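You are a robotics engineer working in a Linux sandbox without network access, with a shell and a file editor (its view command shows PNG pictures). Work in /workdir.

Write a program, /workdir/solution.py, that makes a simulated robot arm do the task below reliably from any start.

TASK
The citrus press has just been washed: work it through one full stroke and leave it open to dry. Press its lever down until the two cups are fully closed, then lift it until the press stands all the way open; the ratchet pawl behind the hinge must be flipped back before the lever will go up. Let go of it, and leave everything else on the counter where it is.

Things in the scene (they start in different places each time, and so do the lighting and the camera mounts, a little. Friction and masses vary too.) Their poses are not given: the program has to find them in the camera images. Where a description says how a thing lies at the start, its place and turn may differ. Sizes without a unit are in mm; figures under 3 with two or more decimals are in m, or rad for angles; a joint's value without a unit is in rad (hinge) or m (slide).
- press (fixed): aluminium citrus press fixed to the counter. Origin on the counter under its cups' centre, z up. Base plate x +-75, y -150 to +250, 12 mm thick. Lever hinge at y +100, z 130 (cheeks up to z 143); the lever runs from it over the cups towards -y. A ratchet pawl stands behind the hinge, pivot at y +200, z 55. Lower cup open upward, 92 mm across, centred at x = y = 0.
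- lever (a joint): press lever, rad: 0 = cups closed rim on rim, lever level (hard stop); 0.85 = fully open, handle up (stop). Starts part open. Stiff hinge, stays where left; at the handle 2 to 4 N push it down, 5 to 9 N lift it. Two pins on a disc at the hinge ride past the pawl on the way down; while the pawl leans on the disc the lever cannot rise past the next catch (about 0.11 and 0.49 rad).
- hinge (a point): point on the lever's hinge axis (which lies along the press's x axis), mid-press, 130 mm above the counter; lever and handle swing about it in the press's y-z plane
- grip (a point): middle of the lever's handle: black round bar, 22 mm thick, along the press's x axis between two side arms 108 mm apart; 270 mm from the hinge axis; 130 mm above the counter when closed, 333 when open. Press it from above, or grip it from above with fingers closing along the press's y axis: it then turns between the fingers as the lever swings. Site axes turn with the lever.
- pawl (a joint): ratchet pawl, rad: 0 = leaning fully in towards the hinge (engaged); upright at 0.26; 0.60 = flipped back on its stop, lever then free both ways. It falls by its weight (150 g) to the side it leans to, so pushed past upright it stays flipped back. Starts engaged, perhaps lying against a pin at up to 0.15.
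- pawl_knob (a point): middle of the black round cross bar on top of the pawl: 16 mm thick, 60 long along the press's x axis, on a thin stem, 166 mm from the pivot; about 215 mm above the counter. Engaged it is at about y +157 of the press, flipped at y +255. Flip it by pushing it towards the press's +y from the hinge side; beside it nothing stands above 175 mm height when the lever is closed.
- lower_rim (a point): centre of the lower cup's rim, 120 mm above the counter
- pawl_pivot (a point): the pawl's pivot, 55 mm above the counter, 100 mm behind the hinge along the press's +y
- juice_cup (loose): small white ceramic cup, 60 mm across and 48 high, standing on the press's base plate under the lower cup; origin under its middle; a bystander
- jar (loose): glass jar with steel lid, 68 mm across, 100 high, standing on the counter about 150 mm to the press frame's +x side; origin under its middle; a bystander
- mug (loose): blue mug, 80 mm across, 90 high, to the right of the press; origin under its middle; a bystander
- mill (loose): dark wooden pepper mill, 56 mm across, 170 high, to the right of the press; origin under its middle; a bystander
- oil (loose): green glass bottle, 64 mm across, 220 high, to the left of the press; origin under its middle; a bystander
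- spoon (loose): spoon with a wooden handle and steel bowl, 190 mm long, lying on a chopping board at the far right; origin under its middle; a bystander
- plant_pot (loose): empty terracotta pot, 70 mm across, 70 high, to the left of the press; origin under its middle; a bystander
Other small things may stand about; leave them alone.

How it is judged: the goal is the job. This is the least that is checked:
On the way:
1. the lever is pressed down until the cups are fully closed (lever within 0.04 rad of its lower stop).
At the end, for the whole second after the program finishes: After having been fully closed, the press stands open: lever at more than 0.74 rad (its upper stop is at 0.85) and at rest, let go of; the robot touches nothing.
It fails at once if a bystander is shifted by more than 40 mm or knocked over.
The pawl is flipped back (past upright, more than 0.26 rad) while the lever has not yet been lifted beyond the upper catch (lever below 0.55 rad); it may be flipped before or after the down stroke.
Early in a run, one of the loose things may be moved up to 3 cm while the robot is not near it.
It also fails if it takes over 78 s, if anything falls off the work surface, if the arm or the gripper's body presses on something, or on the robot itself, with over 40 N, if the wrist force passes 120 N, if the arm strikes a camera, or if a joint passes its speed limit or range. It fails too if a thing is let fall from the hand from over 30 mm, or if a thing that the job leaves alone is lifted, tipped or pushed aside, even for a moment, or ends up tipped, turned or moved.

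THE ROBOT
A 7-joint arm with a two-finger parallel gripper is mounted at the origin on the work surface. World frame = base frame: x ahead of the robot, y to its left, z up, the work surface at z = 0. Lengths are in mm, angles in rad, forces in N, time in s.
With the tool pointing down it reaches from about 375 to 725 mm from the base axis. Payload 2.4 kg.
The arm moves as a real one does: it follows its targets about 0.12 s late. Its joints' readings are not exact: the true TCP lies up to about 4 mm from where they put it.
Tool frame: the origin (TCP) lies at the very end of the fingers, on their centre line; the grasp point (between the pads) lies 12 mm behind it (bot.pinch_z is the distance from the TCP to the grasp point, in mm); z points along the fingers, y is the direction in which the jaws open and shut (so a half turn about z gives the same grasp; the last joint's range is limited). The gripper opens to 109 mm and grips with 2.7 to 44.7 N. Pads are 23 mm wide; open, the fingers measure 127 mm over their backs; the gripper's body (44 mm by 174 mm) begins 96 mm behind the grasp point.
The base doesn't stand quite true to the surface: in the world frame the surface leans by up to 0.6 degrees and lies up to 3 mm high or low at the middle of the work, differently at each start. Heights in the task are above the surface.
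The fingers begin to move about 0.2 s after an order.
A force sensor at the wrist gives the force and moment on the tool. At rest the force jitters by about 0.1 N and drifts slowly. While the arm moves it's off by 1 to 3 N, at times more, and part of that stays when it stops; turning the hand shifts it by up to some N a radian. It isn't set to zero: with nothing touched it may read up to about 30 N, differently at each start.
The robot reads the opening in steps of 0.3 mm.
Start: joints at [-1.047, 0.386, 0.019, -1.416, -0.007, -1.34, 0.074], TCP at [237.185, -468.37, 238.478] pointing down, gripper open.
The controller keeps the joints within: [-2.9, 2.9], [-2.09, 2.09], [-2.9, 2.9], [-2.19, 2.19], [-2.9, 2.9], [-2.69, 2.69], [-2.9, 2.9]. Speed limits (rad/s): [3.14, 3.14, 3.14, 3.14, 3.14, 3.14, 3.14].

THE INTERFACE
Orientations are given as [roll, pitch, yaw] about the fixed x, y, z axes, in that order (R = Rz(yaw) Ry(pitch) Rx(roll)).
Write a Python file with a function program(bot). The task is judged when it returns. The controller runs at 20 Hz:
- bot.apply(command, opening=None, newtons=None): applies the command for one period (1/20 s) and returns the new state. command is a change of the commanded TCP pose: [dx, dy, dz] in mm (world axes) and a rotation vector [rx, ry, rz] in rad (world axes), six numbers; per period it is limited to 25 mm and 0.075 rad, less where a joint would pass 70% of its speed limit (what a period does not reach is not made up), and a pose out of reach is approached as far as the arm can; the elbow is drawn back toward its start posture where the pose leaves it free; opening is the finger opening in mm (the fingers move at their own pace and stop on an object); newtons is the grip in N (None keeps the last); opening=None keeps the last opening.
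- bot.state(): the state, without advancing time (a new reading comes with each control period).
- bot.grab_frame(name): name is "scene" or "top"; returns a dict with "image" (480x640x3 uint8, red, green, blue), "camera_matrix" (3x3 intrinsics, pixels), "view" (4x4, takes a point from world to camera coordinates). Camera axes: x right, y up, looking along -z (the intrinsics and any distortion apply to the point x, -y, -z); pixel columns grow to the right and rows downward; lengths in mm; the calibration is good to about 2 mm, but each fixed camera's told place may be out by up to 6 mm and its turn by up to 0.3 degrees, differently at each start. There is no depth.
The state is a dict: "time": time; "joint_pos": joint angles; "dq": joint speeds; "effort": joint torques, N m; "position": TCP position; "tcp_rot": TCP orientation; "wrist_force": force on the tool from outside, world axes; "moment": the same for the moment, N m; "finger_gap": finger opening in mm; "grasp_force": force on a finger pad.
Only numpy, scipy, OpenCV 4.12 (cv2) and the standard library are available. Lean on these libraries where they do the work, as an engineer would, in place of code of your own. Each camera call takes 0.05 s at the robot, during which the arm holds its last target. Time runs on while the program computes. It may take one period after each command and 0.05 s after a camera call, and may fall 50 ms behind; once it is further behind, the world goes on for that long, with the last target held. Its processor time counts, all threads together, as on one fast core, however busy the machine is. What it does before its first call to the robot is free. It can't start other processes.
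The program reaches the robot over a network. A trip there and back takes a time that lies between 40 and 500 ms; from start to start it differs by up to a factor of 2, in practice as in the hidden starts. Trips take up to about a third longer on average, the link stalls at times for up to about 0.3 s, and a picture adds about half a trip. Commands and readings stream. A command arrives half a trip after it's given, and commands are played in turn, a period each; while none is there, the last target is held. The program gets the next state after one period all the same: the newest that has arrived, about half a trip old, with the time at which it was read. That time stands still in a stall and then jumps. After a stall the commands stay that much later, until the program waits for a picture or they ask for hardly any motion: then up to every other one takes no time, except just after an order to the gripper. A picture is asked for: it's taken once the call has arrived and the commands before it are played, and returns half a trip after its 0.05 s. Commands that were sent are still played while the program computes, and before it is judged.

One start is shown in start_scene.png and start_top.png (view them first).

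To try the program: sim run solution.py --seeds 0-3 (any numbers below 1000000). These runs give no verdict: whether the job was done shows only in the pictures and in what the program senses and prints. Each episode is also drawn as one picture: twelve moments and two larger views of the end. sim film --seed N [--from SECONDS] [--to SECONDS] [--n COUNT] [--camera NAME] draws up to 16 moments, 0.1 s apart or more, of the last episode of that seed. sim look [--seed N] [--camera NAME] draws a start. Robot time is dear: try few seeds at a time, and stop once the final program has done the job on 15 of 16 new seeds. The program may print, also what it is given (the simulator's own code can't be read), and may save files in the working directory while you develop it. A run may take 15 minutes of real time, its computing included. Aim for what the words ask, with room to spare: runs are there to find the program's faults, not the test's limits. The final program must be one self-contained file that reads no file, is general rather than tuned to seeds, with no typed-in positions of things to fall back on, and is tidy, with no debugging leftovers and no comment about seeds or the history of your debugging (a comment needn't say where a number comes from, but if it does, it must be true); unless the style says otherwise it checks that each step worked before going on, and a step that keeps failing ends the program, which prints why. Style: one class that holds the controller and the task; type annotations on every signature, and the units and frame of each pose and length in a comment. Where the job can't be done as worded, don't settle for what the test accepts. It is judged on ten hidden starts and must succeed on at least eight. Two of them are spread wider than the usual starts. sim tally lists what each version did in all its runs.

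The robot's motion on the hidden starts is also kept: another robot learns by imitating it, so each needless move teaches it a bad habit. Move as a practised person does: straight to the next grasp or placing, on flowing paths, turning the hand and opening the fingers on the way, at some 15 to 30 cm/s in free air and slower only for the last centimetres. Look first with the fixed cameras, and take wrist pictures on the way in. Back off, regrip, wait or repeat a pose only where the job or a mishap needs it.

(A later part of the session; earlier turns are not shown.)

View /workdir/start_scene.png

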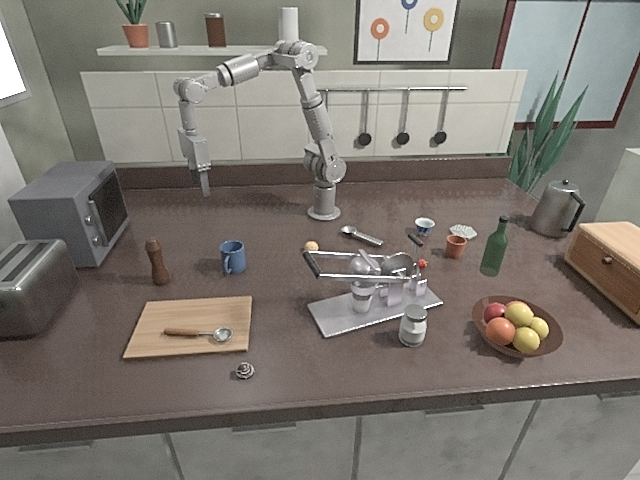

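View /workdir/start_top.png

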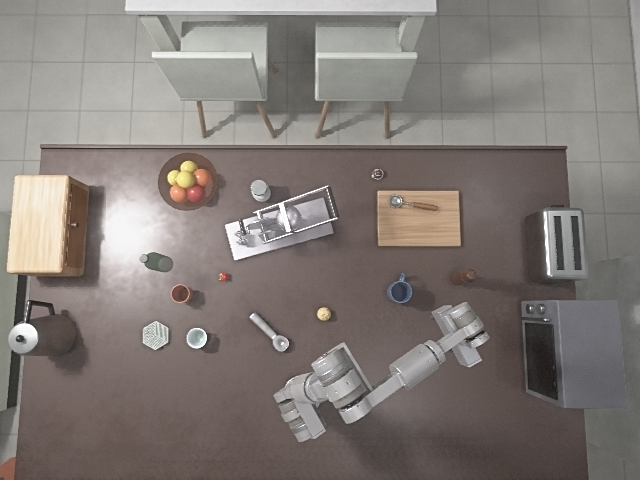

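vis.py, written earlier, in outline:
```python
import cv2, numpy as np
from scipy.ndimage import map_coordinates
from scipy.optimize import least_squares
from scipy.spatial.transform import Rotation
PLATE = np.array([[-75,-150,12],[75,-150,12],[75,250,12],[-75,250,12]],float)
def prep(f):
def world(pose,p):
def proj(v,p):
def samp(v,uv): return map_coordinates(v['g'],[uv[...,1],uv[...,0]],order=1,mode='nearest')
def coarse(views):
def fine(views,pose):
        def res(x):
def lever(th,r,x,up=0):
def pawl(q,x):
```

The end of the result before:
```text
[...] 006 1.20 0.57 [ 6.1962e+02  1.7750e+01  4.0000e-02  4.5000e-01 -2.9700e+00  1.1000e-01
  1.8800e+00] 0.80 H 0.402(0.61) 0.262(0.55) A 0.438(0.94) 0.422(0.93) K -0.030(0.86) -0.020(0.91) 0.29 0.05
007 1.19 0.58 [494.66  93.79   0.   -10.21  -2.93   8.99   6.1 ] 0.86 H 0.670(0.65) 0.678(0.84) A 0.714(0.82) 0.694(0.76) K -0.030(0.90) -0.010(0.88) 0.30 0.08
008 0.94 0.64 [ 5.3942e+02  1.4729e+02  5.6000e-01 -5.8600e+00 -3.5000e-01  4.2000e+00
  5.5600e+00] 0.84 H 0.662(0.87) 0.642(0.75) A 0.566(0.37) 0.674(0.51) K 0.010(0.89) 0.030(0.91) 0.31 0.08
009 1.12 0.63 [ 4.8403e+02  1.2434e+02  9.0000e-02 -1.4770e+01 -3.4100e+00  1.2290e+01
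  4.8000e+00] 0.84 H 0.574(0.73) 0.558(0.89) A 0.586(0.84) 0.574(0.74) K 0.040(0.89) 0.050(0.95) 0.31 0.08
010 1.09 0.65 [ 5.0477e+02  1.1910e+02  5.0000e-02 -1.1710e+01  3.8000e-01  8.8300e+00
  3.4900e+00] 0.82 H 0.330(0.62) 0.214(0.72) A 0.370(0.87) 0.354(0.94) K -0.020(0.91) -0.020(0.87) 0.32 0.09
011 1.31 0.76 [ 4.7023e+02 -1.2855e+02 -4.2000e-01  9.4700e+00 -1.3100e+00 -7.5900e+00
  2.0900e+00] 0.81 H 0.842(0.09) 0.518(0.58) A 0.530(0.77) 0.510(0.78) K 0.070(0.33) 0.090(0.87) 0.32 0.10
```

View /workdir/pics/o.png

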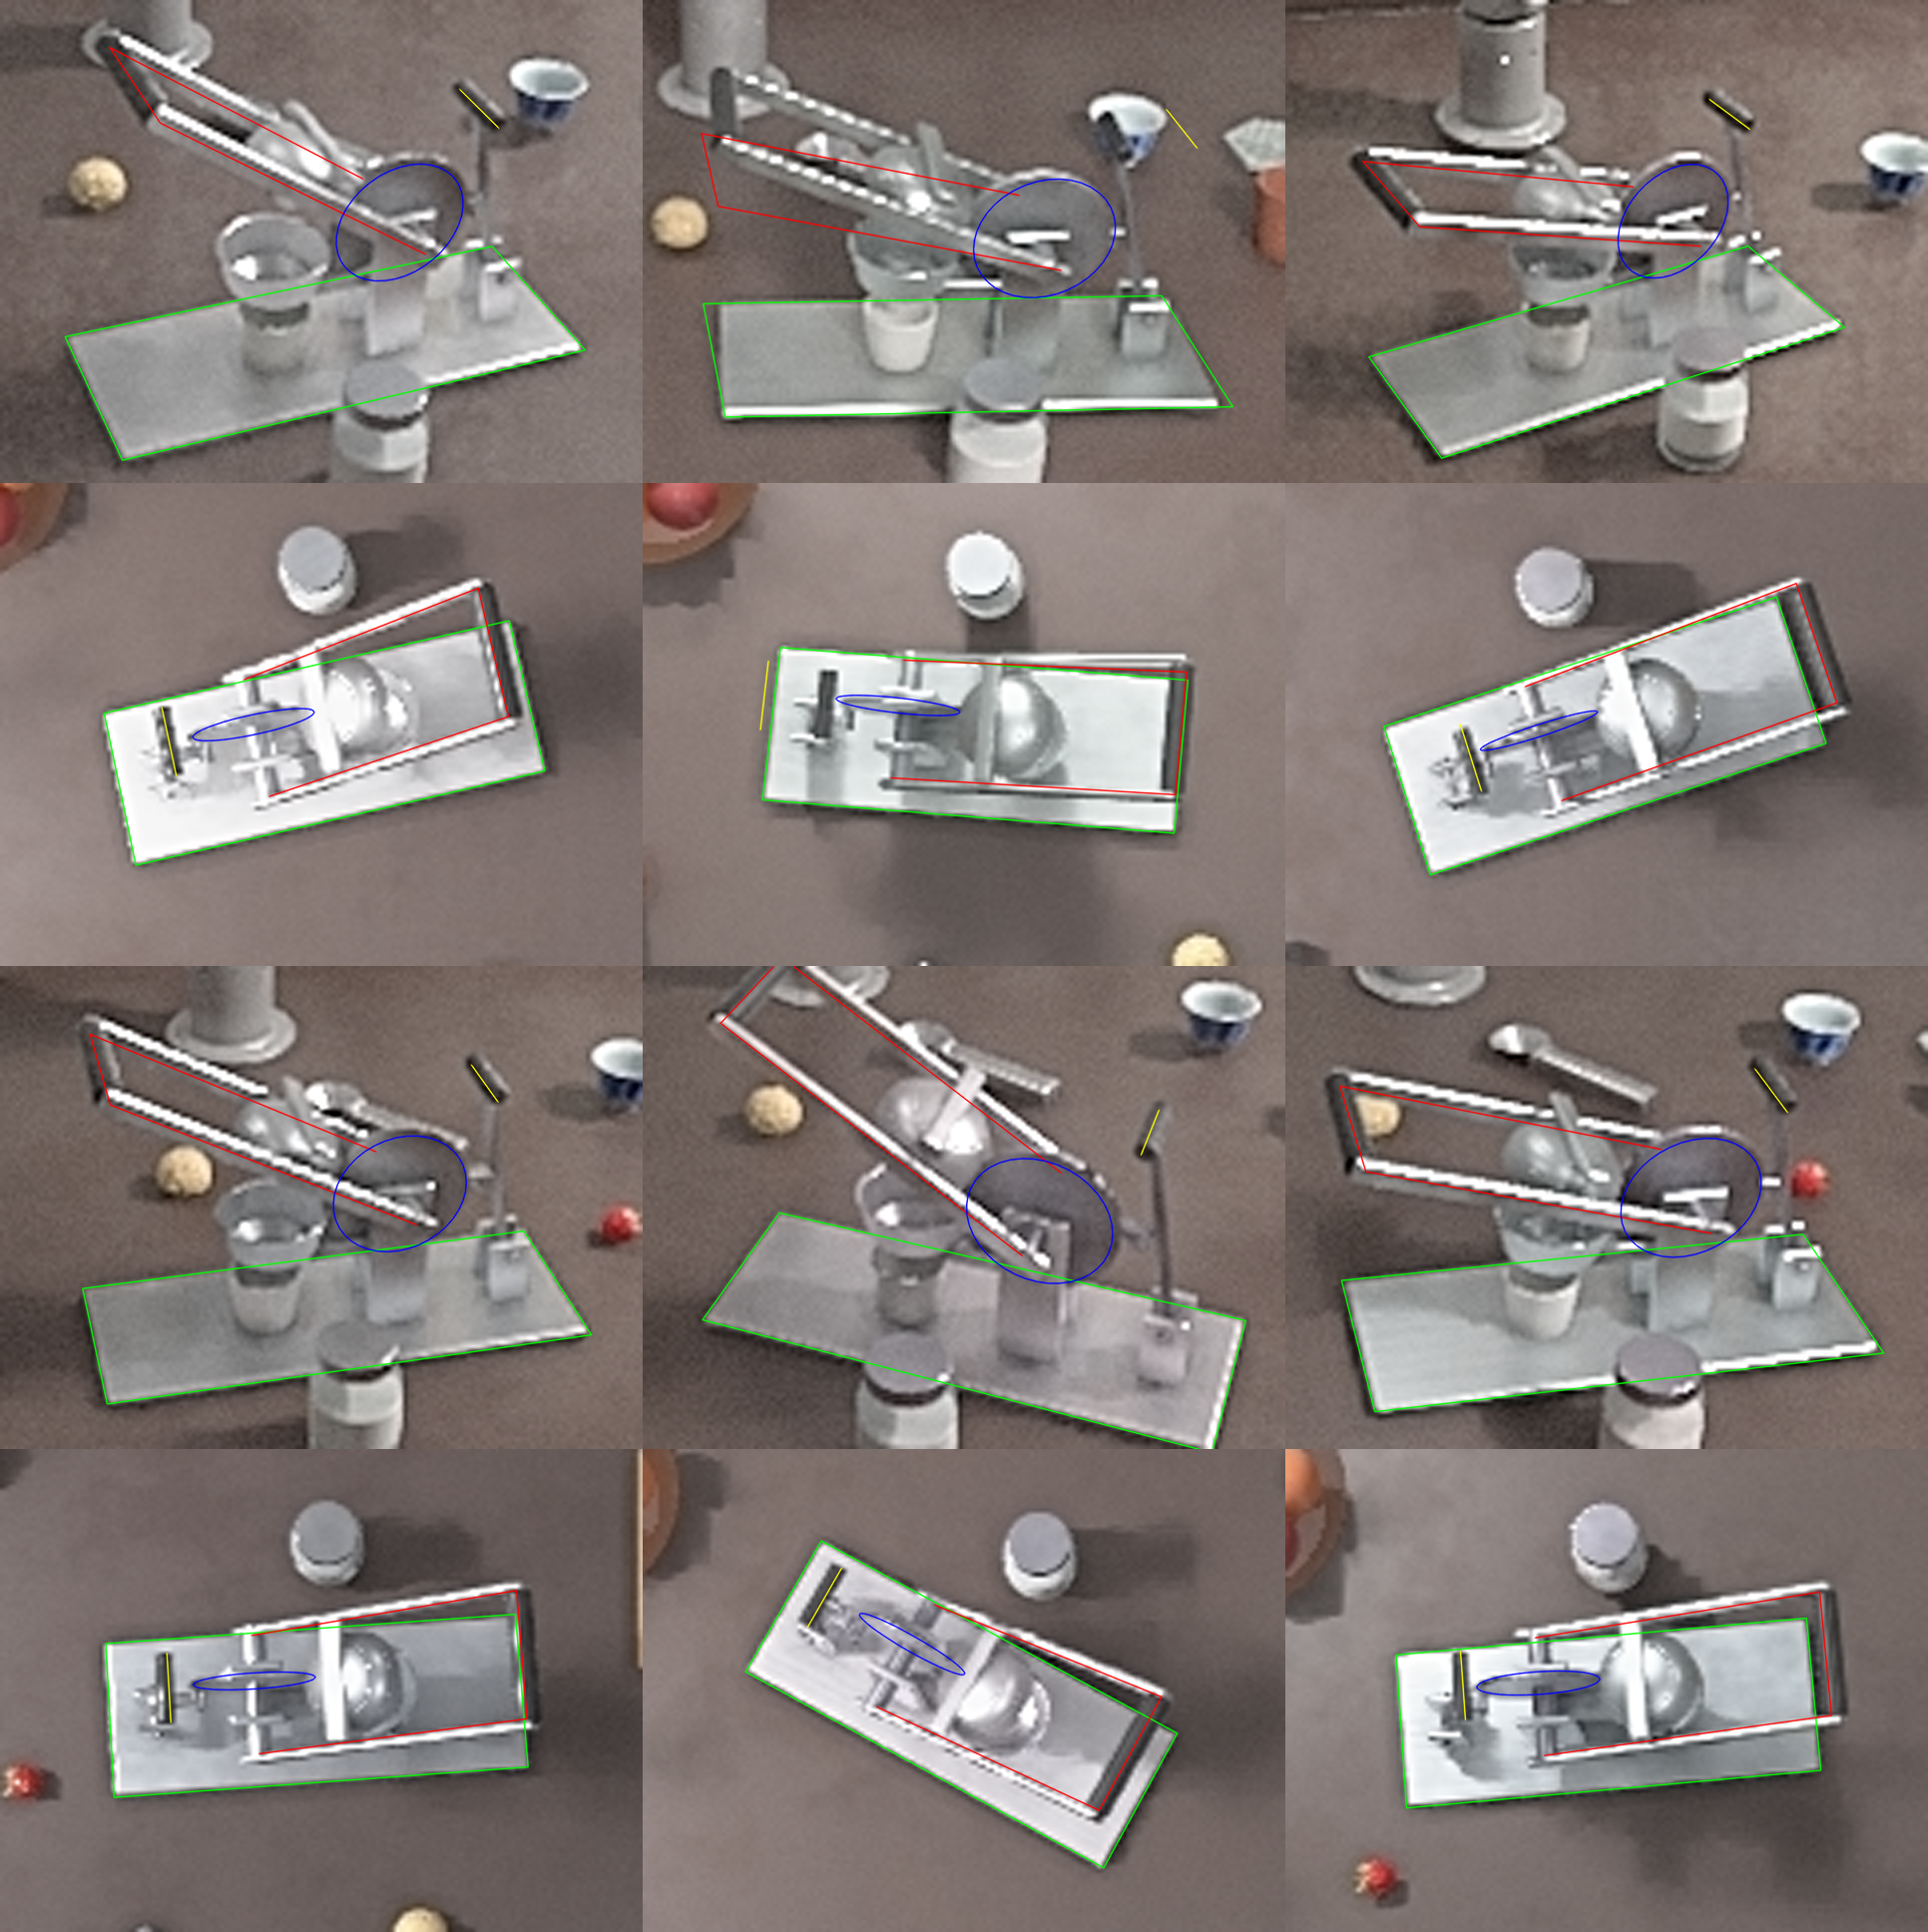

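```bash
cd /workdir; cat >> vis.py <<'E'
def fine1(v,pose,Z=10):
    P=PLATE.copy();P[:,2]=Z
    nxt=np.roll(P,-1,0)
    pts=[];out=[]
    for a,b in zip(P,nxt):
        L=np.linalg.norm(b-a);n=int(L/8)
        pts.append(np.linspace(a,b,n)[1:-1]);out.append(np.tile((b-a)/L,(n-2,1)))
    pts=np.vstack(pts);tan=np.vstack(out)
    x=np.r_[pose,0]
    for reach in(7,4,2):
        uv=proj(v,world(x,pts));t=proj(v,world(x,pts+tan))-uv
        n=np.c_[-t[:,1],t[:,0]];n/=np.linalg.norm(n,axis=1)[:,None]
        s=np.arange(-reach,reach+.01,.2)
        q=uv[:,None]+s[None,:,None]*n[:,None]
        fall=samp(v,q-.7*n[:,None])-samp(v,q+.7*n[:,None])
        i=fall.argmax(1);ok=(fall.max(1)>.12)&(i>0)&(i<len(s)-1)
        p,q,n=pts[ok],q[np.arange(len(i)),i][ok],n[ok]
        sol=least_squares(lambda x:((proj(v,world(x,p))-q)*n).sum(1)+x[3],x,loss='soft_l1' if reach>2 else 'cauchy',f_scale=.4,x_scale=[4,4,.02,1]);x=sol.x
    return x,(abs(sol.fun)<1).sum()/len(pts),np.median(abs(sol.fun))
E
cat > t2.py <<'E'
from vis import *
import pickle,glob,time
np.set_printoptions(suppress=True,linewidth=200,precision=3)
T={0:[],1:[]}
for p in sorted(glob.glob('data/*.pkl')):
    d=pickle.load(open(p,'rb'))[0]
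    V=[prep(d[c]) for c in('scene','top')]
    for v,c in zip(V,('scene','top')): v['f']=d[c]['camera_matrix'][0,0]
    c,m,o=coarse(V)
    F=[fine1(v,c[0]) for v in V];X=[f[0] for f in F]
    th=np.arange(-.05,.9,.004);q=np.arange(-.05,.66,.01)
    H=[bar(v,x,lever(th,270,-48),lever(th,270,48),11,-1) for v,x in zip(V,X)]
    A=[bar(V[0],X[0],lever(th,130,s,10),lever(th,260,s,10),3,1) for s in(-58,58)]
    K=[bar(v,x,pawl(q,-27),pawl(q,27),8,-1) for v,x in zip(V,X)]
    f=lambda S,g:' '.join(f'{g[s.argmax()]:.3f}({s.max():.2f})' for s in S)
    print(p[5:8],f'{m:.2f} {o:.2f}',c[0]-X[1][:3],X[1],X[0]-X[1],np.round([f[1:] for f in F],2).ravel(),'\n     H',f(H,th),'A',f(A,th),'K',f(K,q))
    a=th[(sum(H)+sum(A)).argmax()];b=q[sum(K).argmax()]
    for i,(v,x) in enumerate(zip(V,X)):
        c0=np.round(proj(v,world(x,[0,40,120])));S=4
        im=cv2.resize(cv2.getRectSubPix(v['image'],(161,121),tuple(c0)),None,fx=S,fy=S,interpolation=cv2.INTER_CUBIC)[:,:,::-1].copy()
        def L(P,col): cv2.polylines(im,[np.round(((proj(v,world(x,np.array(P)))-c0+[80,60]+.5)*S-.5)*8).astype(np.int32)],False,col,1,cv2.LINE_AA,3)
        L(np.r_[PLATE,PLATE[:1]],(0,255,0));L([lever(a,0,-58),lever(a,270,-58),lever(a,270,58),lever(a,0,58)],(0,0,255));L([pawl(b,-30),pawl(b,30)],(0,255,255))
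        L(lever(np.linspace(0,6.3,40),58,12),(255,0,0));L([lever(a,100,-58,50),lever(a,100,58,50)],(255,0,255))
        T[i].append(im)
cv2.imwrite('pics/o.png',np.vstack([np.hstack(T[i][j:j+3]) for j in (0,3) for i in(0,1)]))
E
python3 t2.py
```

View /workdir/pics/o.png

```text
000 0.79 0.55 [-4.944  2.207 -0.005] [561.34   40.886   0.215  -0.14 ] [-21.496   2.034   0.018   0.804] [0.66 0.19 0.87 0.16] 
     H 0.618(0.71) 0.626(0.68) A 0.642(0.83) 0.630(0.79) K 0.070(0.89) 0.050(0.93)
001 0.64 0.59 [ 11.65  -10.076   0.048] [507.733  94.145  -0.101  -0.284] [ 13.423 -10.892  -0.001   0.754] [0.71 0.24 0.87 0.19] 
     H 0.398(0.52) 0.414(0.84) A 0.402(0.69) 0.398(0.77) K -0.050(0.63) -0.010(0.92)
002 1.19 0.79 [7.089 4.775 0.018] [454.829  -7.454   0.348   0.124] [ 7.196  3.053 -0.006 -0.151] [0.73 0.17 0.85 0.25] 
     H 0.330(0.86) 0.542(0.63) A 0.322(0.93) 0.334(0.94) K -0.030(0.95) 0.010(0.88)
003 1.12 0.76 [ 1.579 -0.084  0.022] [531.647 -23.642   0.083  -0.187] [-5.017  2.109  0.015  0.33 ] [0.82 0.17 0.81 0.18] 
     H 0.506(0.66) 0.430(0.67) A 0.526(0.93) 0.526(0.91) K 0.060(0.91) 0.060(0.89)
004 1.16 0.74 [-1.68  -0.959 -0.027] [582.68    7.658  -0.497  -0.181] [-5.814  2.747  0.005  0.763] [0.73 0.16 0.88 0.14] 
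     H -0.002(0.11) 0.554(0.79) A 0.558(0.82) 0.546(0.93) K 0.080(0.50) 0.090(0.92)
005 1.18 0.66 [ 1.89  -2.724 -0.019] [600.726  32.792   0.071  -0.226] [ 0.349 -2.2    0.015  0.592] [0.72 0.16 0.94 0.18] 
     H 0.286(0.69) 0.346(0.37) A 0.302(0.95) 0.302(0.94) K -0.010(0.85) 0.010(0.90)
006 1.20 0.57 [-3.647  0.127  0.014] [612.264  17.941   0.038  -0.214] [-8.175  4.998  0.01   0.686] [0.74 0.15 0.84 0.16] 
     H 0.386(0.57) 0.250(0.55) A 0.418(0.95) 0.414(0.93) K -0.020(0.86) -0.030(0.91)
007 1.19 0.58 [ 2.474  1.047 -0.002] [471.526  58.953   0.002  -0.194] [0.191 4.444 0.007 0.62 ] [0.8  0.19 0.91 0.12] 
     H 0.682(0.68) 0.710(0.87) A 0.706(0.82) 0.698(0.76) K -0.010(0.90) 0.010(0.88)
008 0.94 0.64 [ 6.679 -2.439  0.018] [518.553 130.505   0.558  -0.194] [14.027 -0.792 -0.001  0.317] [0.74 0.23 0.94 0.19] 
     H 0.662(0.87) 0.634(0.77) A 0.554(0.31) 0.662(0.54) K 0.010(0.89) 0.040(0.91)
009 1.12 0.63 [-2.846  0.983  0.015] [464.072  77.291   0.09   -0.315] [-7.821  1.716  0.004  0.748] [0.78 0.2  0.9  0.16] 
     H 0.590(0.76) 0.606(0.90) A 0.582(0.82) 0.582(0.76) K 0.060(0.89) 0.090(0.95)
010 1.09 0.65 [ 8.581 -0.564  0.046] [494.646  84.838   0.059   0.543] [ 5.796 -3.832 -0.004 -0.473] [0.8  0.21 0.7  0.23] 
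     H 0.338(0.67) 0.274(0.73) A 0.350(0.85) 0.350(0.93) K -0.020(0.90) 0.010(0.85)
011 1.31 0.76 [4.655 0.198 0.005] [461.008 -97.875  -0.424  -0.296] [3.042 1.987 0.007 0.563] [0.78 0.16 0.83 0.16] 
     H 0.826(0.09) 0.478(0.60) A 0.502(0.78) 0.494(0.78) K 0.050(0.35) 0.070(0.86)
```

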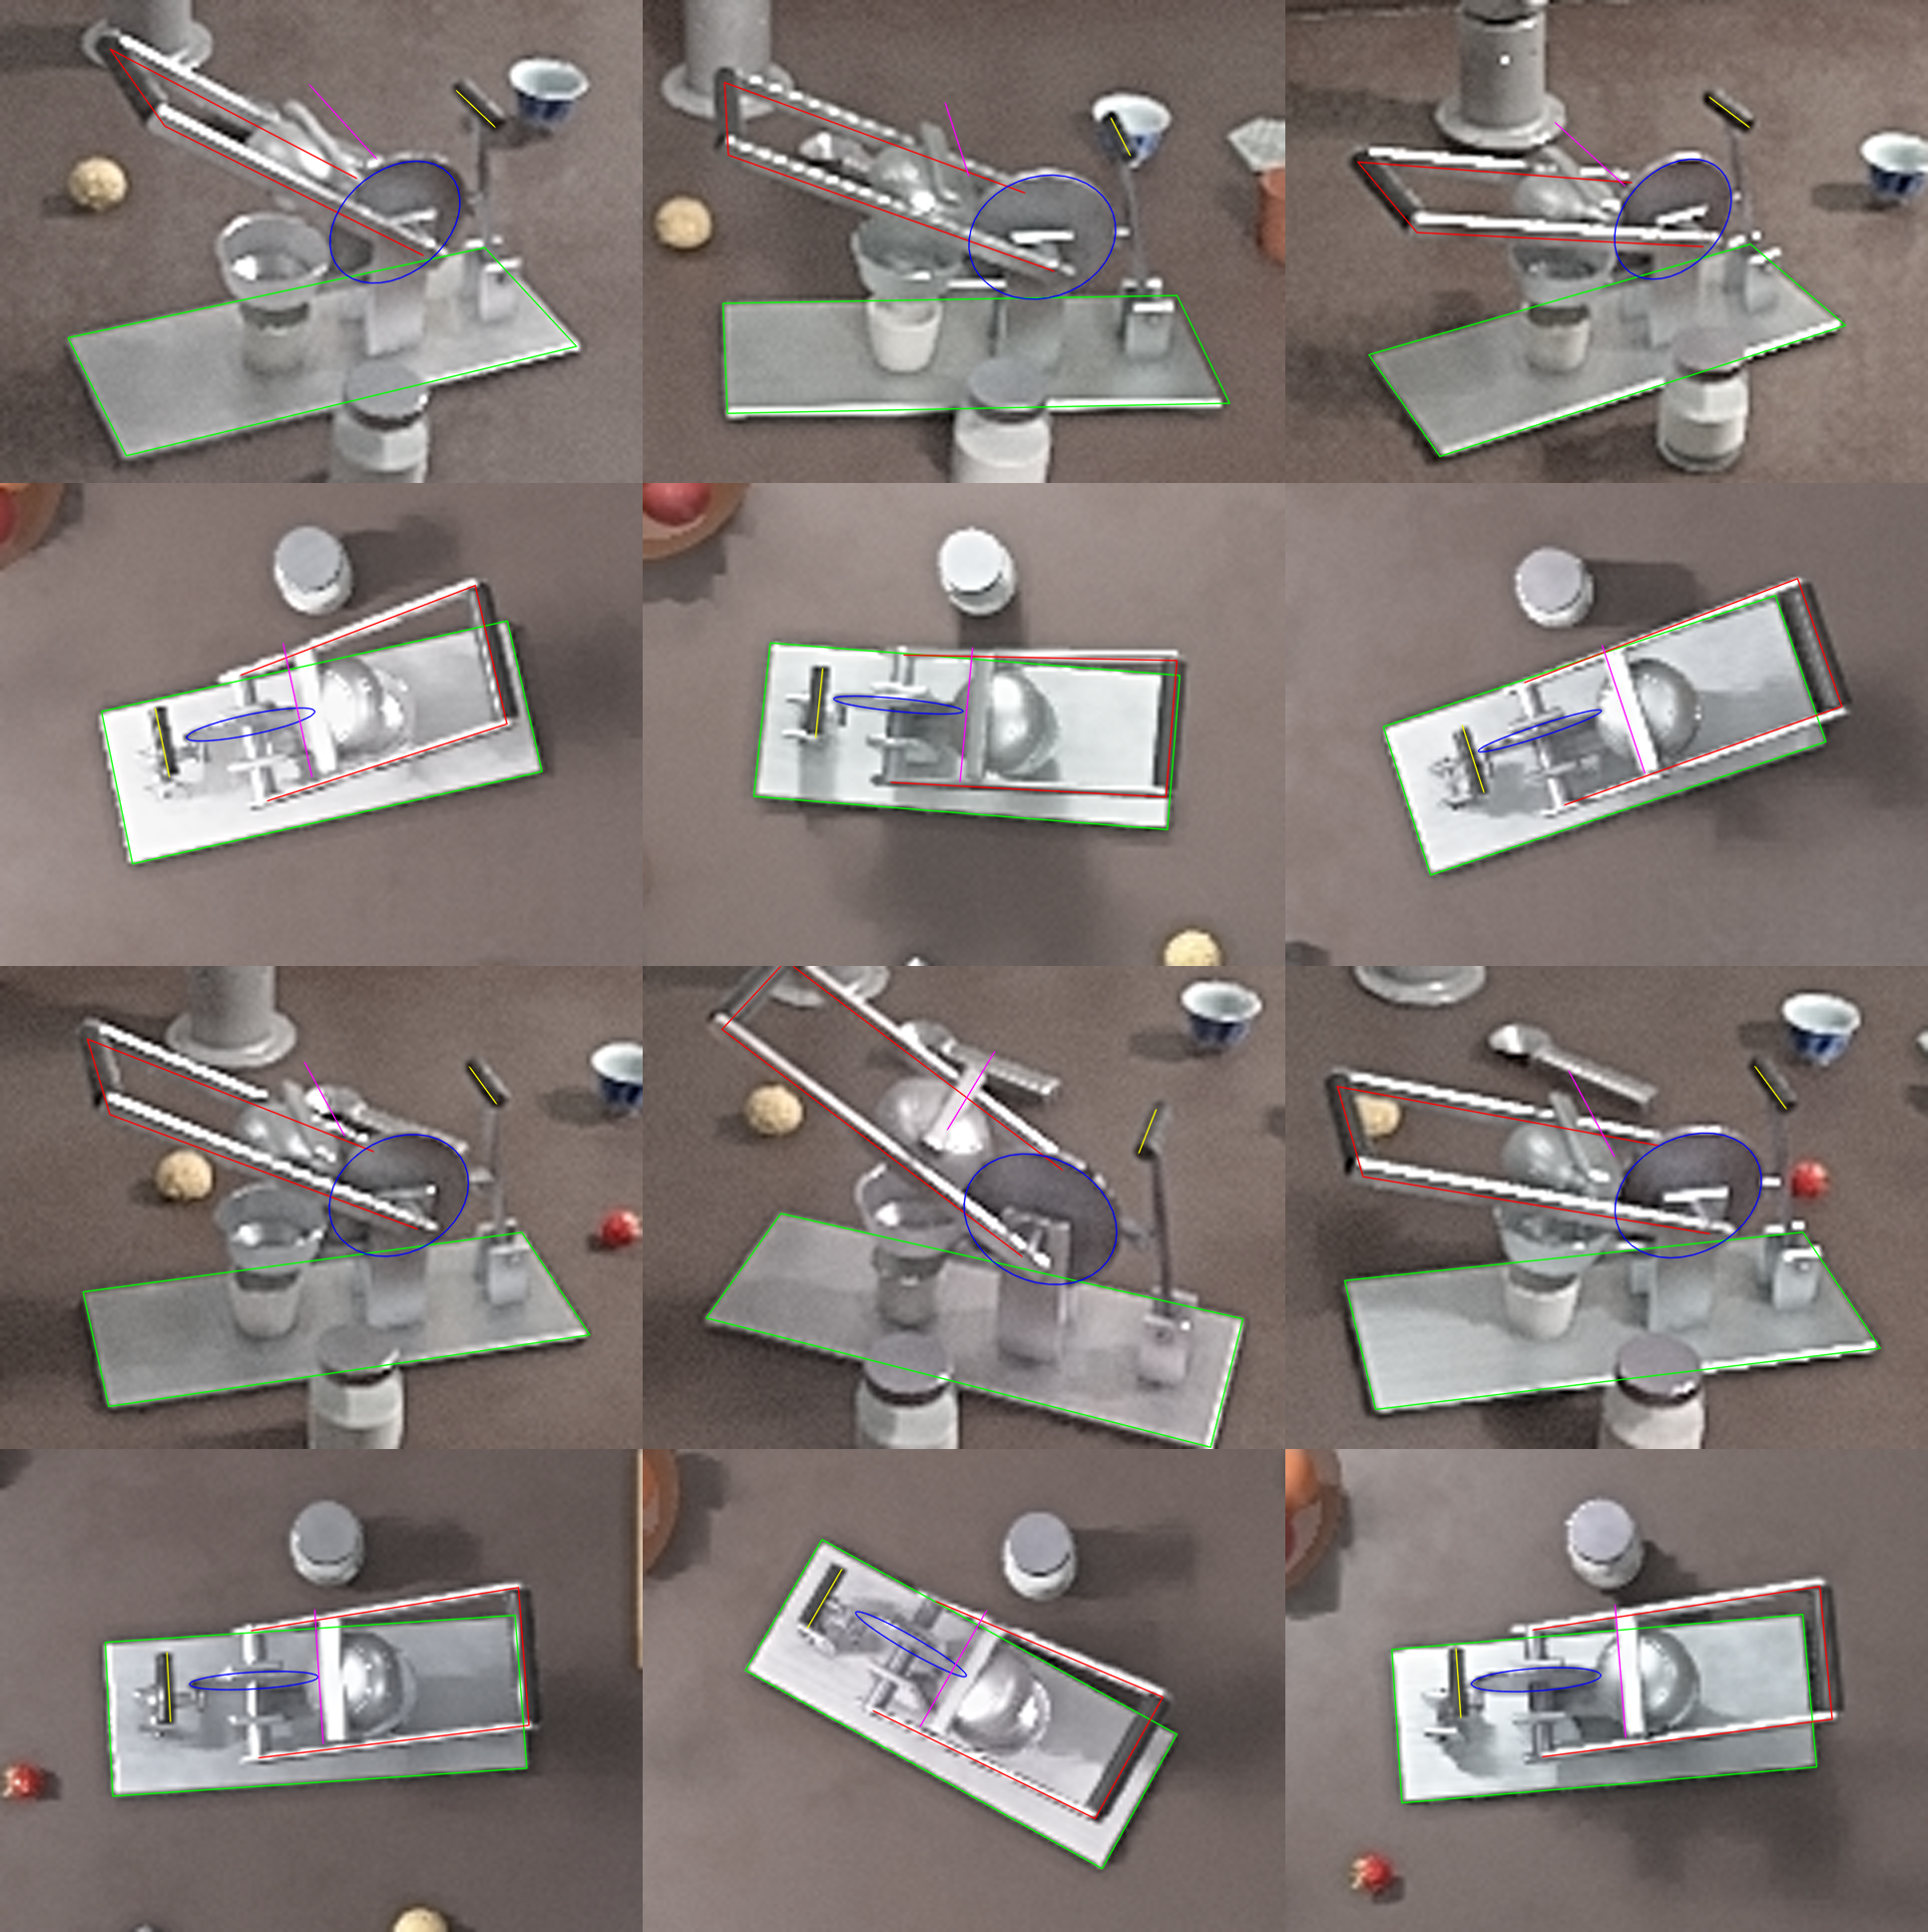

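```bash
cd /workdir; cat > solution.py <<'E'
"""Work a citrus press through one stroke and leave it open.

The press is found by fitting its base plate in both fixed cameras. The fingertips then push the
lever down onto its stop and sweep on through the pawl's knob; the hand comes back, grips the
handle and lifts it to the upper stop.

Lengths are in mm, angles in rad, forces in N, times in s. "World" is the robot's base frame.
"Press" is the frame under the cups' centre: x along the hinge, y from handle to pawl, z up.
A press pose is (x, y, yaw) of that frame in the world.
"""
from __future__ import annotations

from typing import Any, Callable

import cv2
import numpy as np
from numpy.typing import ArrayLike, NDArray
from scipy.interpolate import BSpline
from scipy.ndimage import map_coordinates, maximum_filter
from scipy.optimize import least_squares
from scipy.spatial.transform import Rotation

Array = NDArray[np.float64]
View = dict[str, Any]  # log brightness, world-to-pixel matrix and focal length (px) of a picture

# The press (mm, press frame; joint values in rad).
PLATE_HALF = np.array([75.0, 200.0])
PLATE_CENTRE_Y = 50.0
PLATE_EDGE_Z = 10.0
HINGE = np.array([0.0, 100.0, 130.0])
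LEVER_LENGTH = 270.0
LEVER_OPEN = 0.85
HANDLE_RADIUS = 11.0
SIDE_ARM_X = 58.0
SIDE_ARM_TOP = 11.0  # from the lever's centre plane to a side arm's shiny upper face
PAWL_PIVOT = np.array([0.0, 200.0, 55.0])
PAWL_LENGTH = 166.0
PAWL_UPRIGHT = 0.26
PAWL_BACK = 0.60
KNOB_RADIUS = 8.0

# The search for the plate.
CAMERAS = ("scene", "top")
SEARCH_X = (200.0, 950.0)  # mm, world: the counter in front of the arm
SEARCH_Y = (-600.0, 600.0)  # mm, world
SEARCH_CELL = 7.0  # mm
SEARCH_YAWS = np.radians(np.arange(-90.0, 90.0, 4.0))
SCENE_WEIGHT = np.array([0.35, 0.55, 0.25])  # share of the oblique camera in x, y and yaw

# The hand.
PUSH_GAP = 15.0  # mm: narrower than the handle, which nests between the fingertips
PUSH_HEIGHT = 8.0  # mm from the handle's axis up to the TCP when it is nested
CLEAR_GAP = 60.0  # mm
GRIP_DEPTH = 19.0  # mm from the handle's axis down to the TCP
GRIP_FORCE = 25.0
SWEEP_Z = 204.0  # mm, press: TCP height below the knob's axis and above the ratchet disc
SWEEP_END_Y = 212.0  # mm, press: TCP place at which the pawl is well past upright

# Motion.
PERIOD = 0.05
FREE_SPEED = 280.0  # mm/s
STROKE_SPEED = 150.0  # mm/s
CONTACT_SPEED = 80.0  # mm/s
FEEL_SPEED = 25.0  # mm/s
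ACCELERATION = 700.0  # mm/s^2
STOP_FORCE = 15.0
ATTEMPTS = 3


class PressTask:
    """Controller and task."""

    def __init__(self, bot: Any) -> None:
        self.bot = bot
        self.kernels = [self.plate_kernel(yaw) for yaw in SEARCH_YAWS]
        self.state: dict[str, Any] = bot.state()
        self.target: Array = np.array(self.state["position"])  # commanded TCP, mm, world
        self.turn = Rotation.from_euler("xyz", self.state["tcp_rot"])  # commanded, world
        self.speed = 0.0  # commanded, mm/s
        self.force_zero: Array = np.array(self.state["wrist_force"])  # N, world
        self.pose: Array = np.zeros(3)  # press pose
        self.seen_pose: dict[str, Array] = {}  # press pose by each camera's own calibration
        self.offset: Array = np.zeros(3)  # correction found by touch, mm, press

    # ------------------------------------------------------------------ geometry

    @staticmethod
    def to_world(pose: Array, points: ArrayLike) -> Array:
        """Points (mm, press) in the world (mm), for the given press pose."""
        matrix = Rotation.from_euler("z", pose[2]).as_matrix()
        return np.asarray(points, float) @ matrix.T + [pose[0], pose[1], 0.0]

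    @staticmethod
    def on_lever(angle: ArrayLike, along: float = LEVER_LENGTH, x: float = 0.0,
                 above: float = 0.0) -> Array:
        """A point of the lever (mm, press) at each lever angle; by default the handle's middle."""
        cos, sin = np.cos(angle), np.sin(angle)
        return HINGE + np.stack([np.full_like(cos, x), above * sin - along * cos,
                                 above * cos + along * sin], axis=-1)

    @staticmethod
    def on_knob(angle: ArrayLike, x: float) -> Array:
        """A point on the knob's axis (mm, press) at each pawl angle."""
        lean = np.asarray(angle) - PAWL_UPRIGHT
        return PAWL_PIVOT + np.stack([np.full_like(lean, x), PAWL_LENGTH * np.sin(lean),
                                      PAWL_LENGTH * np.cos(lean)], axis=-1)

    # ------------------------------------------------------------------ vision

    def look(self, camera: str) -> View:
        """Take a picture."""
        frame = self.bot.grab_frame(camera)
        grey = cv2.cvtColor(frame["image"], cv2.COLOR_RGB2GRAY).astype(np.float32)
        return {"brightness": np.log(cv2.GaussianBlur(grey, (0, 0), 0.6) + 10.0),
                "matrix": frame["camera_matrix"] @ np.diag([1.0, -1.0, -1.0]) @ frame["view"][:3],
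                "focal": frame["camera_matrix"][0, 0]}

    @staticmethod
    def project(view: View, points: Array) -> Array:
        """Pixels (column, row) of points (mm, world)."""
        rays = points @ view["matrix"][:, :3].T + view["matrix"][:, 3]
        return rays[..., :2] / rays[..., 2:]

    @staticmethod
    def sample(view: View, pixels: Array) -> Array:
        """Log brightness at pixels (column, row)."""
        return map_coordinates(view["brightness"], [pixels[..., 1], pixels[..., 0]], order=1,
                               mode="nearest")

    @staticmethod
    def normals(directions: Array) -> Array:
        """Unit vectors square to directions in a picture."""
        return directions[:, ::-1] * [-1.0, 1.0] / np.linalg.norm(directions, axis=1)[:, None]

    @staticmethod
    def plate_kernel(yaw: float) -> NDArray[np.float32]:
        """Template of the plate's outline on the search grid: bright inside, dark outside."""
        reach = int(np.linalg.norm(PLATE_HALF) / SEARCH_CELL) + 3
        x, y = np.meshgrid(*[np.arange(-reach, reach + 1) * SEARCH_CELL] * 2)
        outside = np.maximum(np.abs(np.cos(yaw) * x + np.sin(yaw) * y) - PLATE_HALF[0],
                             np.abs(np.cos(yaw) * y - np.sin(yaw) * x) - PLATE_HALF[1])
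        kernel = -outside * np.exp(-0.5 * (outside / 9.0) ** 2)
        return (kernel / np.abs(kernel).sum()).astype(np.float32)

    def search_plate(self, views: list[View]) -> list[Array]:
        """Rough press pose in each view, up to a half turn about the plate's centre."""
        x, y = np.meshgrid(np.arange(*SEARCH_X, SEARCH_CELL), np.arange(*SEARCH_Y, SEARCH_CELL))
        grid = np.stack([x, y, np.full_like(x, PLATE_EDGE_Z)], axis=-1)
        scores = []
        for view in views:
            flat = self.sample(view, self.project(view, grid))
            detail = cv2.GaussianBlur(flat, (0, 0), 0.7) - cv2.GaussianBlur(flat, (0, 0), 2.5)
            detail = np.tanh(detail / 0.08)
            scores.append(np.array([cv2.filter2D(detail, -1, kernel, borderType=cv2.BORDER_CONSTANT)
                                    for kernel in self.kernels]))
        slack = 2  # cells by which a camera may differ from the common place
        joint = sum(maximum_filter(score, (1, 2 * slack + 1, 2 * slack + 1)) for score in scores)
        turn, row, column = np.unravel_index(joint.argmax(), joint.shape)
        near = np.s_[max(row - slack, 0):row + slack + 1, max(column - slack, 0):column + slack + 1]
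        yaw = SEARCH_YAWS[turn]
        centres = [grid[near].reshape(-1, 3)[score[turn][near].argmax()] for score in scores]
        return [np.array([cx + PLATE_CENTRE_Y * np.sin(yaw), cy - PLATE_CENTRE_Y * np.cos(yaw), yaw])
                for cx, cy, _ in centres]

    def fit_plate(self, view: View, pose: Array) -> tuple[Array, float]:
        """Refine a press pose on the plate's edges; also give the share of the outline found."""
        corners = np.array([[-1, -1], [1, -1], [1, 1], [-1, 1]]) * PLATE_HALF + [0, PLATE_CENTRE_Y]
        corners = np.c_[corners, np.full(4, PLATE_EDGE_Z)]  # mm, press
        sides = [np.linspace(a, b, int(np.linalg.norm(b - a) / 8.0))[1:-1]
                 for a, b in zip(corners, np.roll(corners, -1, axis=0))]
        outline = np.vstack(sides)
        ahead = np.vstack([side + side[1] - side[0] for side in sides])
        fit = np.r_[pose, 0.0]  # the last entry is how far the bright plate blooms, px
        for reach, loss in ((5.0, "soft_l1"), (3.0, "cauchy"), (2.0, "cauchy")):
            pixels = self.project(view, self.to_world(fit, outline))
            outward = self.normals(self.project(view, self.to_world(fit, ahead)) - pixels)
            probes = pixels + np.arange(-reach, reach, 0.2)[:, None, None] * outward
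            fall = (self.sample(view, probes - 0.7 * outward)
                    - self.sample(view, probes + 0.7 * outward))
            edges = probes[fall.argmax(axis=0), np.arange(len(outline))]
            clear = fall.max(axis=0) > 0.12
            if clear.mean() < 0.25:
                return pose, 0.0

            def misfit(trial: Array) -> Array:
                """Distance of the model's outline from the edges, px."""
                gap = self.project(view, self.to_world(trial, outline)) - edges
                return (gap * outward).sum(axis=1)[clear] + trial[3]

            result = least_squares(misfit, fit, loss=loss, f_scale=0.4, x_scale=[4, 4, 0.02, 1],
                                   ftol=1e-4)
            fit = result.x
        return fit[:3], float((np.abs(result.fun) < 1.0).sum() / len(outline))

    def bar_contrast(self, view: View, pose: Array, starts: Array, ends: Array,
                     radius: float) -> Array:
        """How much brighter (+1) or darker (-1) than its flanks each bar (mm, press) looks."""
        starts, ends = self.to_world(pose, starts), self.to_world(pose, ends)
        first, last = self.project(view, starts), self.project(view, ends)
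        across = self.normals(last - first)
        depth = (starts + ends) / 2 @ view["matrix"][2, :3] + view["matrix"][2, 3]
        half = (radius * view["focal"] / depth)[:, None] * across
        axis = np.linspace(first, last, 16)
        core = np.mean([self.sample(view, axis + k * half) for k in (-0.55, 0.0, 0.55)], axis=0)
        flanks = np.array([self.sample(view, axis + k * (half + 1.3 * across)) for k in (-1, 1)])
        return np.tanh((core - flanks) / 0.4).mean(axis=(0, 1))

    def read_lever(self, views: dict[str, View], poses: dict[str, Array]) -> tuple[float, float]:
        """The lever's angle from its black handle and shiny side arms, and the match (to 1)."""
        angles = np.arange(-0.05, LEVER_OPEN + 0.06, 0.004)
        scores = [-self.bar_contrast(view, poses[name], self.on_lever(angles, x=-48.0),
                                     self.on_lever(angles, x=48.0), HANDLE_RADIUS)
                  for name, view in views.items()]
        scores += [self.bar_contrast(views["scene"], poses["scene"],
                                     self.on_lever(angles, 130.0, x, SIDE_ARM_TOP),
                                     self.on_lever(angles, 260.0, x, SIDE_ARM_TOP), 3.0)
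                   for x in (-SIDE_ARM_X, SIDE_ARM_X)]
        score = np.mean(scores, axis=0)
        return float(angles[score.argmax()]), float(score.max())

    def read_pawl(self, views: dict[str, View], poses: dict[str, Array]) -> tuple[float, float]:
        """The pawl's angle from its black knob, and the match (to 1)."""
        angles = np.arange(-0.05, PAWL_BACK + 0.06, 0.01)
        score = np.mean([-self.bar_contrast(view, poses[name], self.on_knob(angles, -27.0),
                                            self.on_knob(angles, 27.0), KNOB_RADIUS)
                         for name, view in views.items()], axis=0)
        return float(angles[score.argmax()]), float(score.max())

    def find_press(self) -> float:
        """Set the press pose from both cameras and return the lever's angle."""
        for _ in range(ATTEMPTS):
            views = {name: self.look(name) for name in CAMERAS}
            rough = self.search_plate(list(views.values()))
            fits = [self.fit_plate(view, pose) for view, pose in zip(views.values(), rough)]
            one_way = {name: pose for name, (pose, _) in zip(CAMERAS, fits)}
            other_way = {name: np.r_[self.to_world(pose, [0, 2 * PLATE_CENTRE_Y, 0])[:2],
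                                     pose[2] + np.pi] for name, pose in one_way.items()}
            poses = max(one_way, other_way, key=lambda way: self.read_lever(views, way)[1]
                        + self.read_pawl(views, way)[1])
            angle, match = self.read_lever(views, poses)
            difference = poses["scene"] - poses["top"]
            if (min(found for _, found in fits) > 0.35 and match > 0.25
                    and np.linalg.norm(difference[:2]) < 40.0):
                self.seen_pose = poses
                self.pose = poses["top"] + SCENE_WEIGHT * difference
                return angle
        raise RuntimeError("the press was not found in the pictures")

    # ------------------------------------------------------------------ motion

    def in_press(self, point: Array) -> Array:
        """A TCP position (mm, world) in the press frame (mm), as corrected by touch."""
        local = Rotation.from_euler("z", -self.pose[2]).apply(point - np.r_[self.pose[:2], 0.0])
        return local - self.offset

    def force(self) -> Array:
        """Force on the hand (N, press) since the sensor was last zeroed."""
        return Rotation.from_euler("z", -self.pose[2]).apply(
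            self.state["wrist_force"] - self.force_zero)

    def zero_force(self) -> None:
        """Take the present reading as the force with nothing touched."""
        self.force_zero = np.array(self.state["wrist_force"])

    def hand_turn(self, point: Array) -> Rotation:
        """Tool orientation (world) at a point (mm, world): pointing down, jaws along press y."""
        yaw = (self.pose[2] + np.pi / 2) % np.pi - np.pi / 2
        return Rotation.from_euler("xyz", [np.pi, 0.0, yaw])

    def step(self, point: Array, share: float = 1.0, opening: float | None = None,
             newtons: float | None = None) -> None:
        """One period: command the TCP to a point (mm, press), and a share of the turn left."""
        goal = self.to_world(self.pose, point + self.offset)
        spin = share * (self.hand_turn(goal) * self.turn.inv()).as_rotvec()
        spin *= min(1.0, 0.06 / max(np.linalg.norm(spin), 1e-9))
        self.state = self.bot.apply(np.r_[goal - self.target, spin], opening, newtons)
        self.target, self.turn = goal, Rotation.from_rotvec(spin) * self.turn

    def plan(self, waypoints: list[tuple[ArrayLike, float]], end_speed: float) -> Array:
        """TCP positions (mm, press), one a period, on a curve that rounds off the waypoints.

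        Each waypoint is a position (mm, press) with the speed allowed near it (mm/s).
        """
        control = np.array([np.r_[self.in_press(self.target), waypoints[0][1]]]
                           + [np.r_[point, speed] for point, speed in waypoints])
        degree = min(2, len(control) - 1)
        knots = np.pad(np.linspace(0.0, 1.0, len(control) - degree + 1), degree, mode="edge")
        curve = BSpline(knots, control, degree)(np.linspace(0.0, 1.0, 300))
        points, speeds = curve[:, :3], curve[:, 3]
        lengths = np.maximum(np.linalg.norm(np.diff(points, axis=0), axis=1), 1e-6)
        headings = np.diff(points, axis=0) / lengths[:, None]
        curvature = np.linalg.norm(np.diff(headings, axis=0), axis=1) / lengths[1:]
        squared = np.minimum(speeds ** 2, ACCELERATION / np.pad(curvature + 1e-9, 1, mode="edge"))
        squared[0], squared[-1] = self.speed ** 2, end_speed ** 2
        gain = 2.0 * ACCELERATION * np.r_[0.0, np.cumsum(lengths)]
        squared = np.minimum.accumulate(squared - gain) + gain
        squared = np.minimum.accumulate((squared + gain)[::-1])[::-1] - gain
        speeds = np.sqrt(np.maximum(squared, 1e-6))
        times = np.r_[0.0, np.cumsum(2.0 * lengths / (speeds[1:] + speeds[:-1]))]
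        ticks = np.linspace(0.0, times[-1], max(round(times[-1] / PERIOD), 1) + 1)[1:]
        return np.column_stack([np.interp(ticks, times, column) for column in points.T])

    def move(self, waypoints: list[tuple[ArrayLike, float]], end_speed: float = 0.0,
             opening: float | None = None, until: Callable[[], bool] | None = None) -> bool:
        """Follow a planned curve, turning the hand on the way; False if `until` cut it short."""
        path = self.plan(waypoints, end_speed)
        ease = np.sin(np.linspace(0.0, np.pi, len(path) + 2)[1:-1])
        for point, share in zip(path, ease / np.cumsum(ease[::-1])[::-1]):
            self.step(point, share, opening)
            if until is not None and until():
                self.speed = 0.0
                return False
        self.speed = end_speed
        return True

    def hold(self, done: Callable[[], bool], limit: float, opening: float | None = None) -> bool:
        """Stand still until `done`, for `limit` seconds at most."""
        for _ in range(round(limit / PERIOD)):
            self.step(self.in_press(self.target), opening=opening)
            if done():
                return True
        return False

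    def arc(self, start: float, end: float, height: float,
            speed: float) -> list[tuple[ArrayLike, float]]:
        """Waypoints `height` mm above the handle's path between two lever angles."""
        angles = np.linspace(start, end, int(abs(end - start) / 0.05) + 2)[1:]
        return [(point + [0.0, 0.0, height], speed) for point in self.on_lever(angles)]

    # ------------------------------------------------------------------ task

    def run(self) -> None:
        angle = self.find_press()
        print(self.pose, angle, self.seen_pose)
        up = np.array([0, 0, 1.0])
        touch = self.on_lever(angle) + PUSH_HEIGHT * up
        self.bot.apply(np.zeros(6), PUSH_GAP, 44.0)
        self.move([(touch + 100 * up, FREE_SPEED), (touch + 20 * up, CONTACT_SPEED)], CONTACT_SPEED, PUSH_GAP)
        self.zero_force()
        self.move([(touch, CONTACT_SPEED)] + self.arc(angle, 0.05, PUSH_HEIGHT, STROKE_SPEED), FEEL_SPEED)
        print(self.move(self.arc(0.05, -0.05, PUSH_HEIGHT, FEEL_SPEED), until=lambda: self.force()[2] > STOP_FORCE))
        self.hold(lambda: False, 0.6)
        print(self.force(), self.in_press(self.target), self.in_press(self.state["position"]))
        self.look("scene"); self.look("top")
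        self.move([([0, -165, 225], FREE_SPEED), ([0, 20, 228], FREE_SPEED), ([0, 110, SWEEP_Z], 150), ([0, 140, SWEEP_Z], CONTACT_SPEED), ([0, SWEEP_END_Y, SWEEP_Z], 120)])
        grip = self.on_lever(0.0) - GRIP_DEPTH * up
        self.move([([0, 130, 225], FREE_SPEED), ([0, -170, 235], FREE_SPEED), (grip + 40 * up, 150), (grip, CONTACT_SPEED)], opening=CLEAR_GAP)
        self.hold(lambda: False, 0.3)
        self.zero_force()
        self.step(grip, opening=0.0, newtons=GRIP_FORCE)
        self.hold(lambda: False, 1.0)
        v = {n: self.look(n) for n in CAMERAS}
        print(self.read_lever(v, self.seen_pose), self.read_pawl(v, self.seen_pose), self.force(), self.state["finger_gap"])
        big = lambda: np.linalg.norm(self.force()) > 45
        print(self.move(self.arc(0, 0.78, -GRIP_DEPTH, STROKE_SPEED), FEEL_SPEED, until=big))
        print(self.move(self.arc(0.78, 0.88, -GRIP_DEPTH, FEEL_SPEED), until=lambda: self.force() @ [0, -.75, -.66] > 22))
        self.hold(lambda: False, 0.5)
        self.look("scene")
        self.hold(lambda: False, 0.8, CLEAR_GAP)
        self.move([(self.in_press(self.target) + 70 * up, FREE_SPEED)])
        v = {n: self.look(n) for n in CAMERAS}
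        print(self.read_lever(v, self.seen_pose), self.read_pawl(v, self.seen_pose))


def program(bot: Any) -> None:
    """Entry point."""
    try:
        PressTask(bot).run()
    except RuntimeError as error:
        print(f"Stopped: {error}")
E
cat > dev.py <<'E'
import numpy as np, pickle, os, sys, types
np.set_printoptions(suppress=True,precision=3,linewidth=200)
S=types.ModuleType('S');exec(open('/workdir/solution.py').read(),S.__dict__)
class Proxy:
    def __init__(s,b): s.b=b;s.log=[];s.frames=[];s.pinch_z=b.pinch_z;s.task=None
    def state(s): return s.b.state()
    def apply(s,c,opening=None,newtons=None):
        r=s.b.apply(c,opening,newtons);t=s.task
        s.log.append((np.array(c),opening,r,t.target+c[:3],t.force_zero,t.offset.copy()));return r
    def grab_frame(s,n):
        f=s.b.grab_frame(n);s.frames.append((n,len(s.log),f));return f
def program(bot):
    p=Proxy(bot);t=S.PressTask(p);p.task=t
    try: t.run()
    except RuntimeError as e: print('Stopped:',e)
    finally:
        os.makedirs('/workdir/logs',exist_ok=True)
        k='%d_%d'%(t.pose[0],t.pose[1]);print('log',k)
        pickle.dump((p.log,p.frames,t.pose,t.seen_pose),open(f'/workdir/logs/{k}.pkl','wb'))
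E
cat > show.py <<'E'
import pickle,sys,numpy as np
from scipy.spatial.transform import Rotation as R
np.set_printoptions(suppress=True,precision=1,linewidth=200,floatmode='fixed')
log,fr,pose,_=pickle.load(open(f'logs/{sys.argv[1]}.pkl','rb'))
r=R.from_euler('z',-pose[2]);o=np.r_[pose[:2],0]
a=float(sys.argv[3]) if len(sys.argv)>3 else 0;b=float(sys.argv[4]) if len(sys.argv)>4 else 99
for i,(c,op,s,t,z,off) in enumerate(log):
    if i%int(sys.argv[2])==0 and a<=s['time']<=b: print(i,f"{s['time']:.2f}",r.apply(t-o),r.apply(s['position']-o),'F',r.apply(s['wrist_force']-z),f"gap {s['finger_gap']:.1f} g {s['grasp_force']:.1f}",off)
E
cat > t3.py <<'E'
import solution as S,pickle,glob,time,numpy as np
np.set_printoptions(suppress=True,linewidth=200,precision=3)
class B:
    def __init__(s,d): s.d=d
    def state(s): return s.d[2]
    def grab_frame(s,n): return s.d[0][n]
for p in sorted(glob.glob('data/*.pkl')):
    t=S.PressTask(B(pickle.load(open(p,'rb'))));t0=time.process_time();a=t.find_press();print(p,t.pose,round(a,3),t.seen_pose['scene']-t.seen_pose['top'],round(time.process_time()-t0,2))
E
OMP_NUM_THREADS=1 python3 t3.py; sim run dev.py --seeds 1
```

```text
data/000.pkl [553.41   43.139   0.22 ] 0.626 [-20.62   -0.828   0.018] 0.43
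data/001.pkl [512.375  88.065  -0.101] 0.398 [ 13.406 -10.809  -0.001] 0.45
data/002.pkl [457.433  -5.806   0.346] 0.322 [ 6.944  3.364 -0.006] 0.43
data/003.pkl [529.868 -22.445   0.087] 0.518 [-5.03   2.23   0.015] 0.44
data/004.pkl [580.627   9.169  -0.495] 0.55 [-5.842  2.789  0.005] 0.4
data/005.pkl [600.831  31.53    0.075] 0.298 [ 0.278 -2.23   0.016] 0.4
data/006.pkl [609.418  20.773   0.041] 0.406 [-8.118  4.828  0.01 ] 0.44
data/007.pkl [471.59   61.353   0.003] 0.698 [0.098 4.404 0.008] 0.47
data/008.pkl [523.477 130.05    0.558] 0.662 [13.997 -0.833 -0.001] 0.48
data/009.pkl [461.32   78.227   0.09 ] 0.582 [-7.892  1.812  0.004] 0.43
data/010.pkl [494.07   83.441   0.056] 0.346 [10.012 -5.663 -0.003] 0.44
data/011.pkl [461.723 -97.132  -0.423] 0.494 [3.57  2.841 0.008] 0.43
seed 1: ran (18.76 s, 0.12 s of it while the program computed)
  peaks (forces smoothed over 0.04 s; joint_speed as a share of its limit): {'wrist_N': 38.65, 'joint_speed': 0.2}
  printed:
    [512.375  88.065  -0.101] 0.3980000000000004 {'scene': array([521.089,  83.202,  -0.102]), 'top': array([507.683,  94.01 ,  -0.101])}
    False
    [-8.289 -4.319 36.947] [  -0.    -169.767  127.798] [  -0.977 -177.446  136.179]
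    (-0.02599999999999998, 0.5321757197380066) (0.56, 0.5897243022918701) [ 0.048 -5.25   1.175] 21.6
    True
    True
    (0.7900000000000007, 0.2748158872127533) (0.56, 0.6394832730293274)
    log 512_88
seed 1 drawn, picture: /workdir/pics/film_13_1.png
1 run
```

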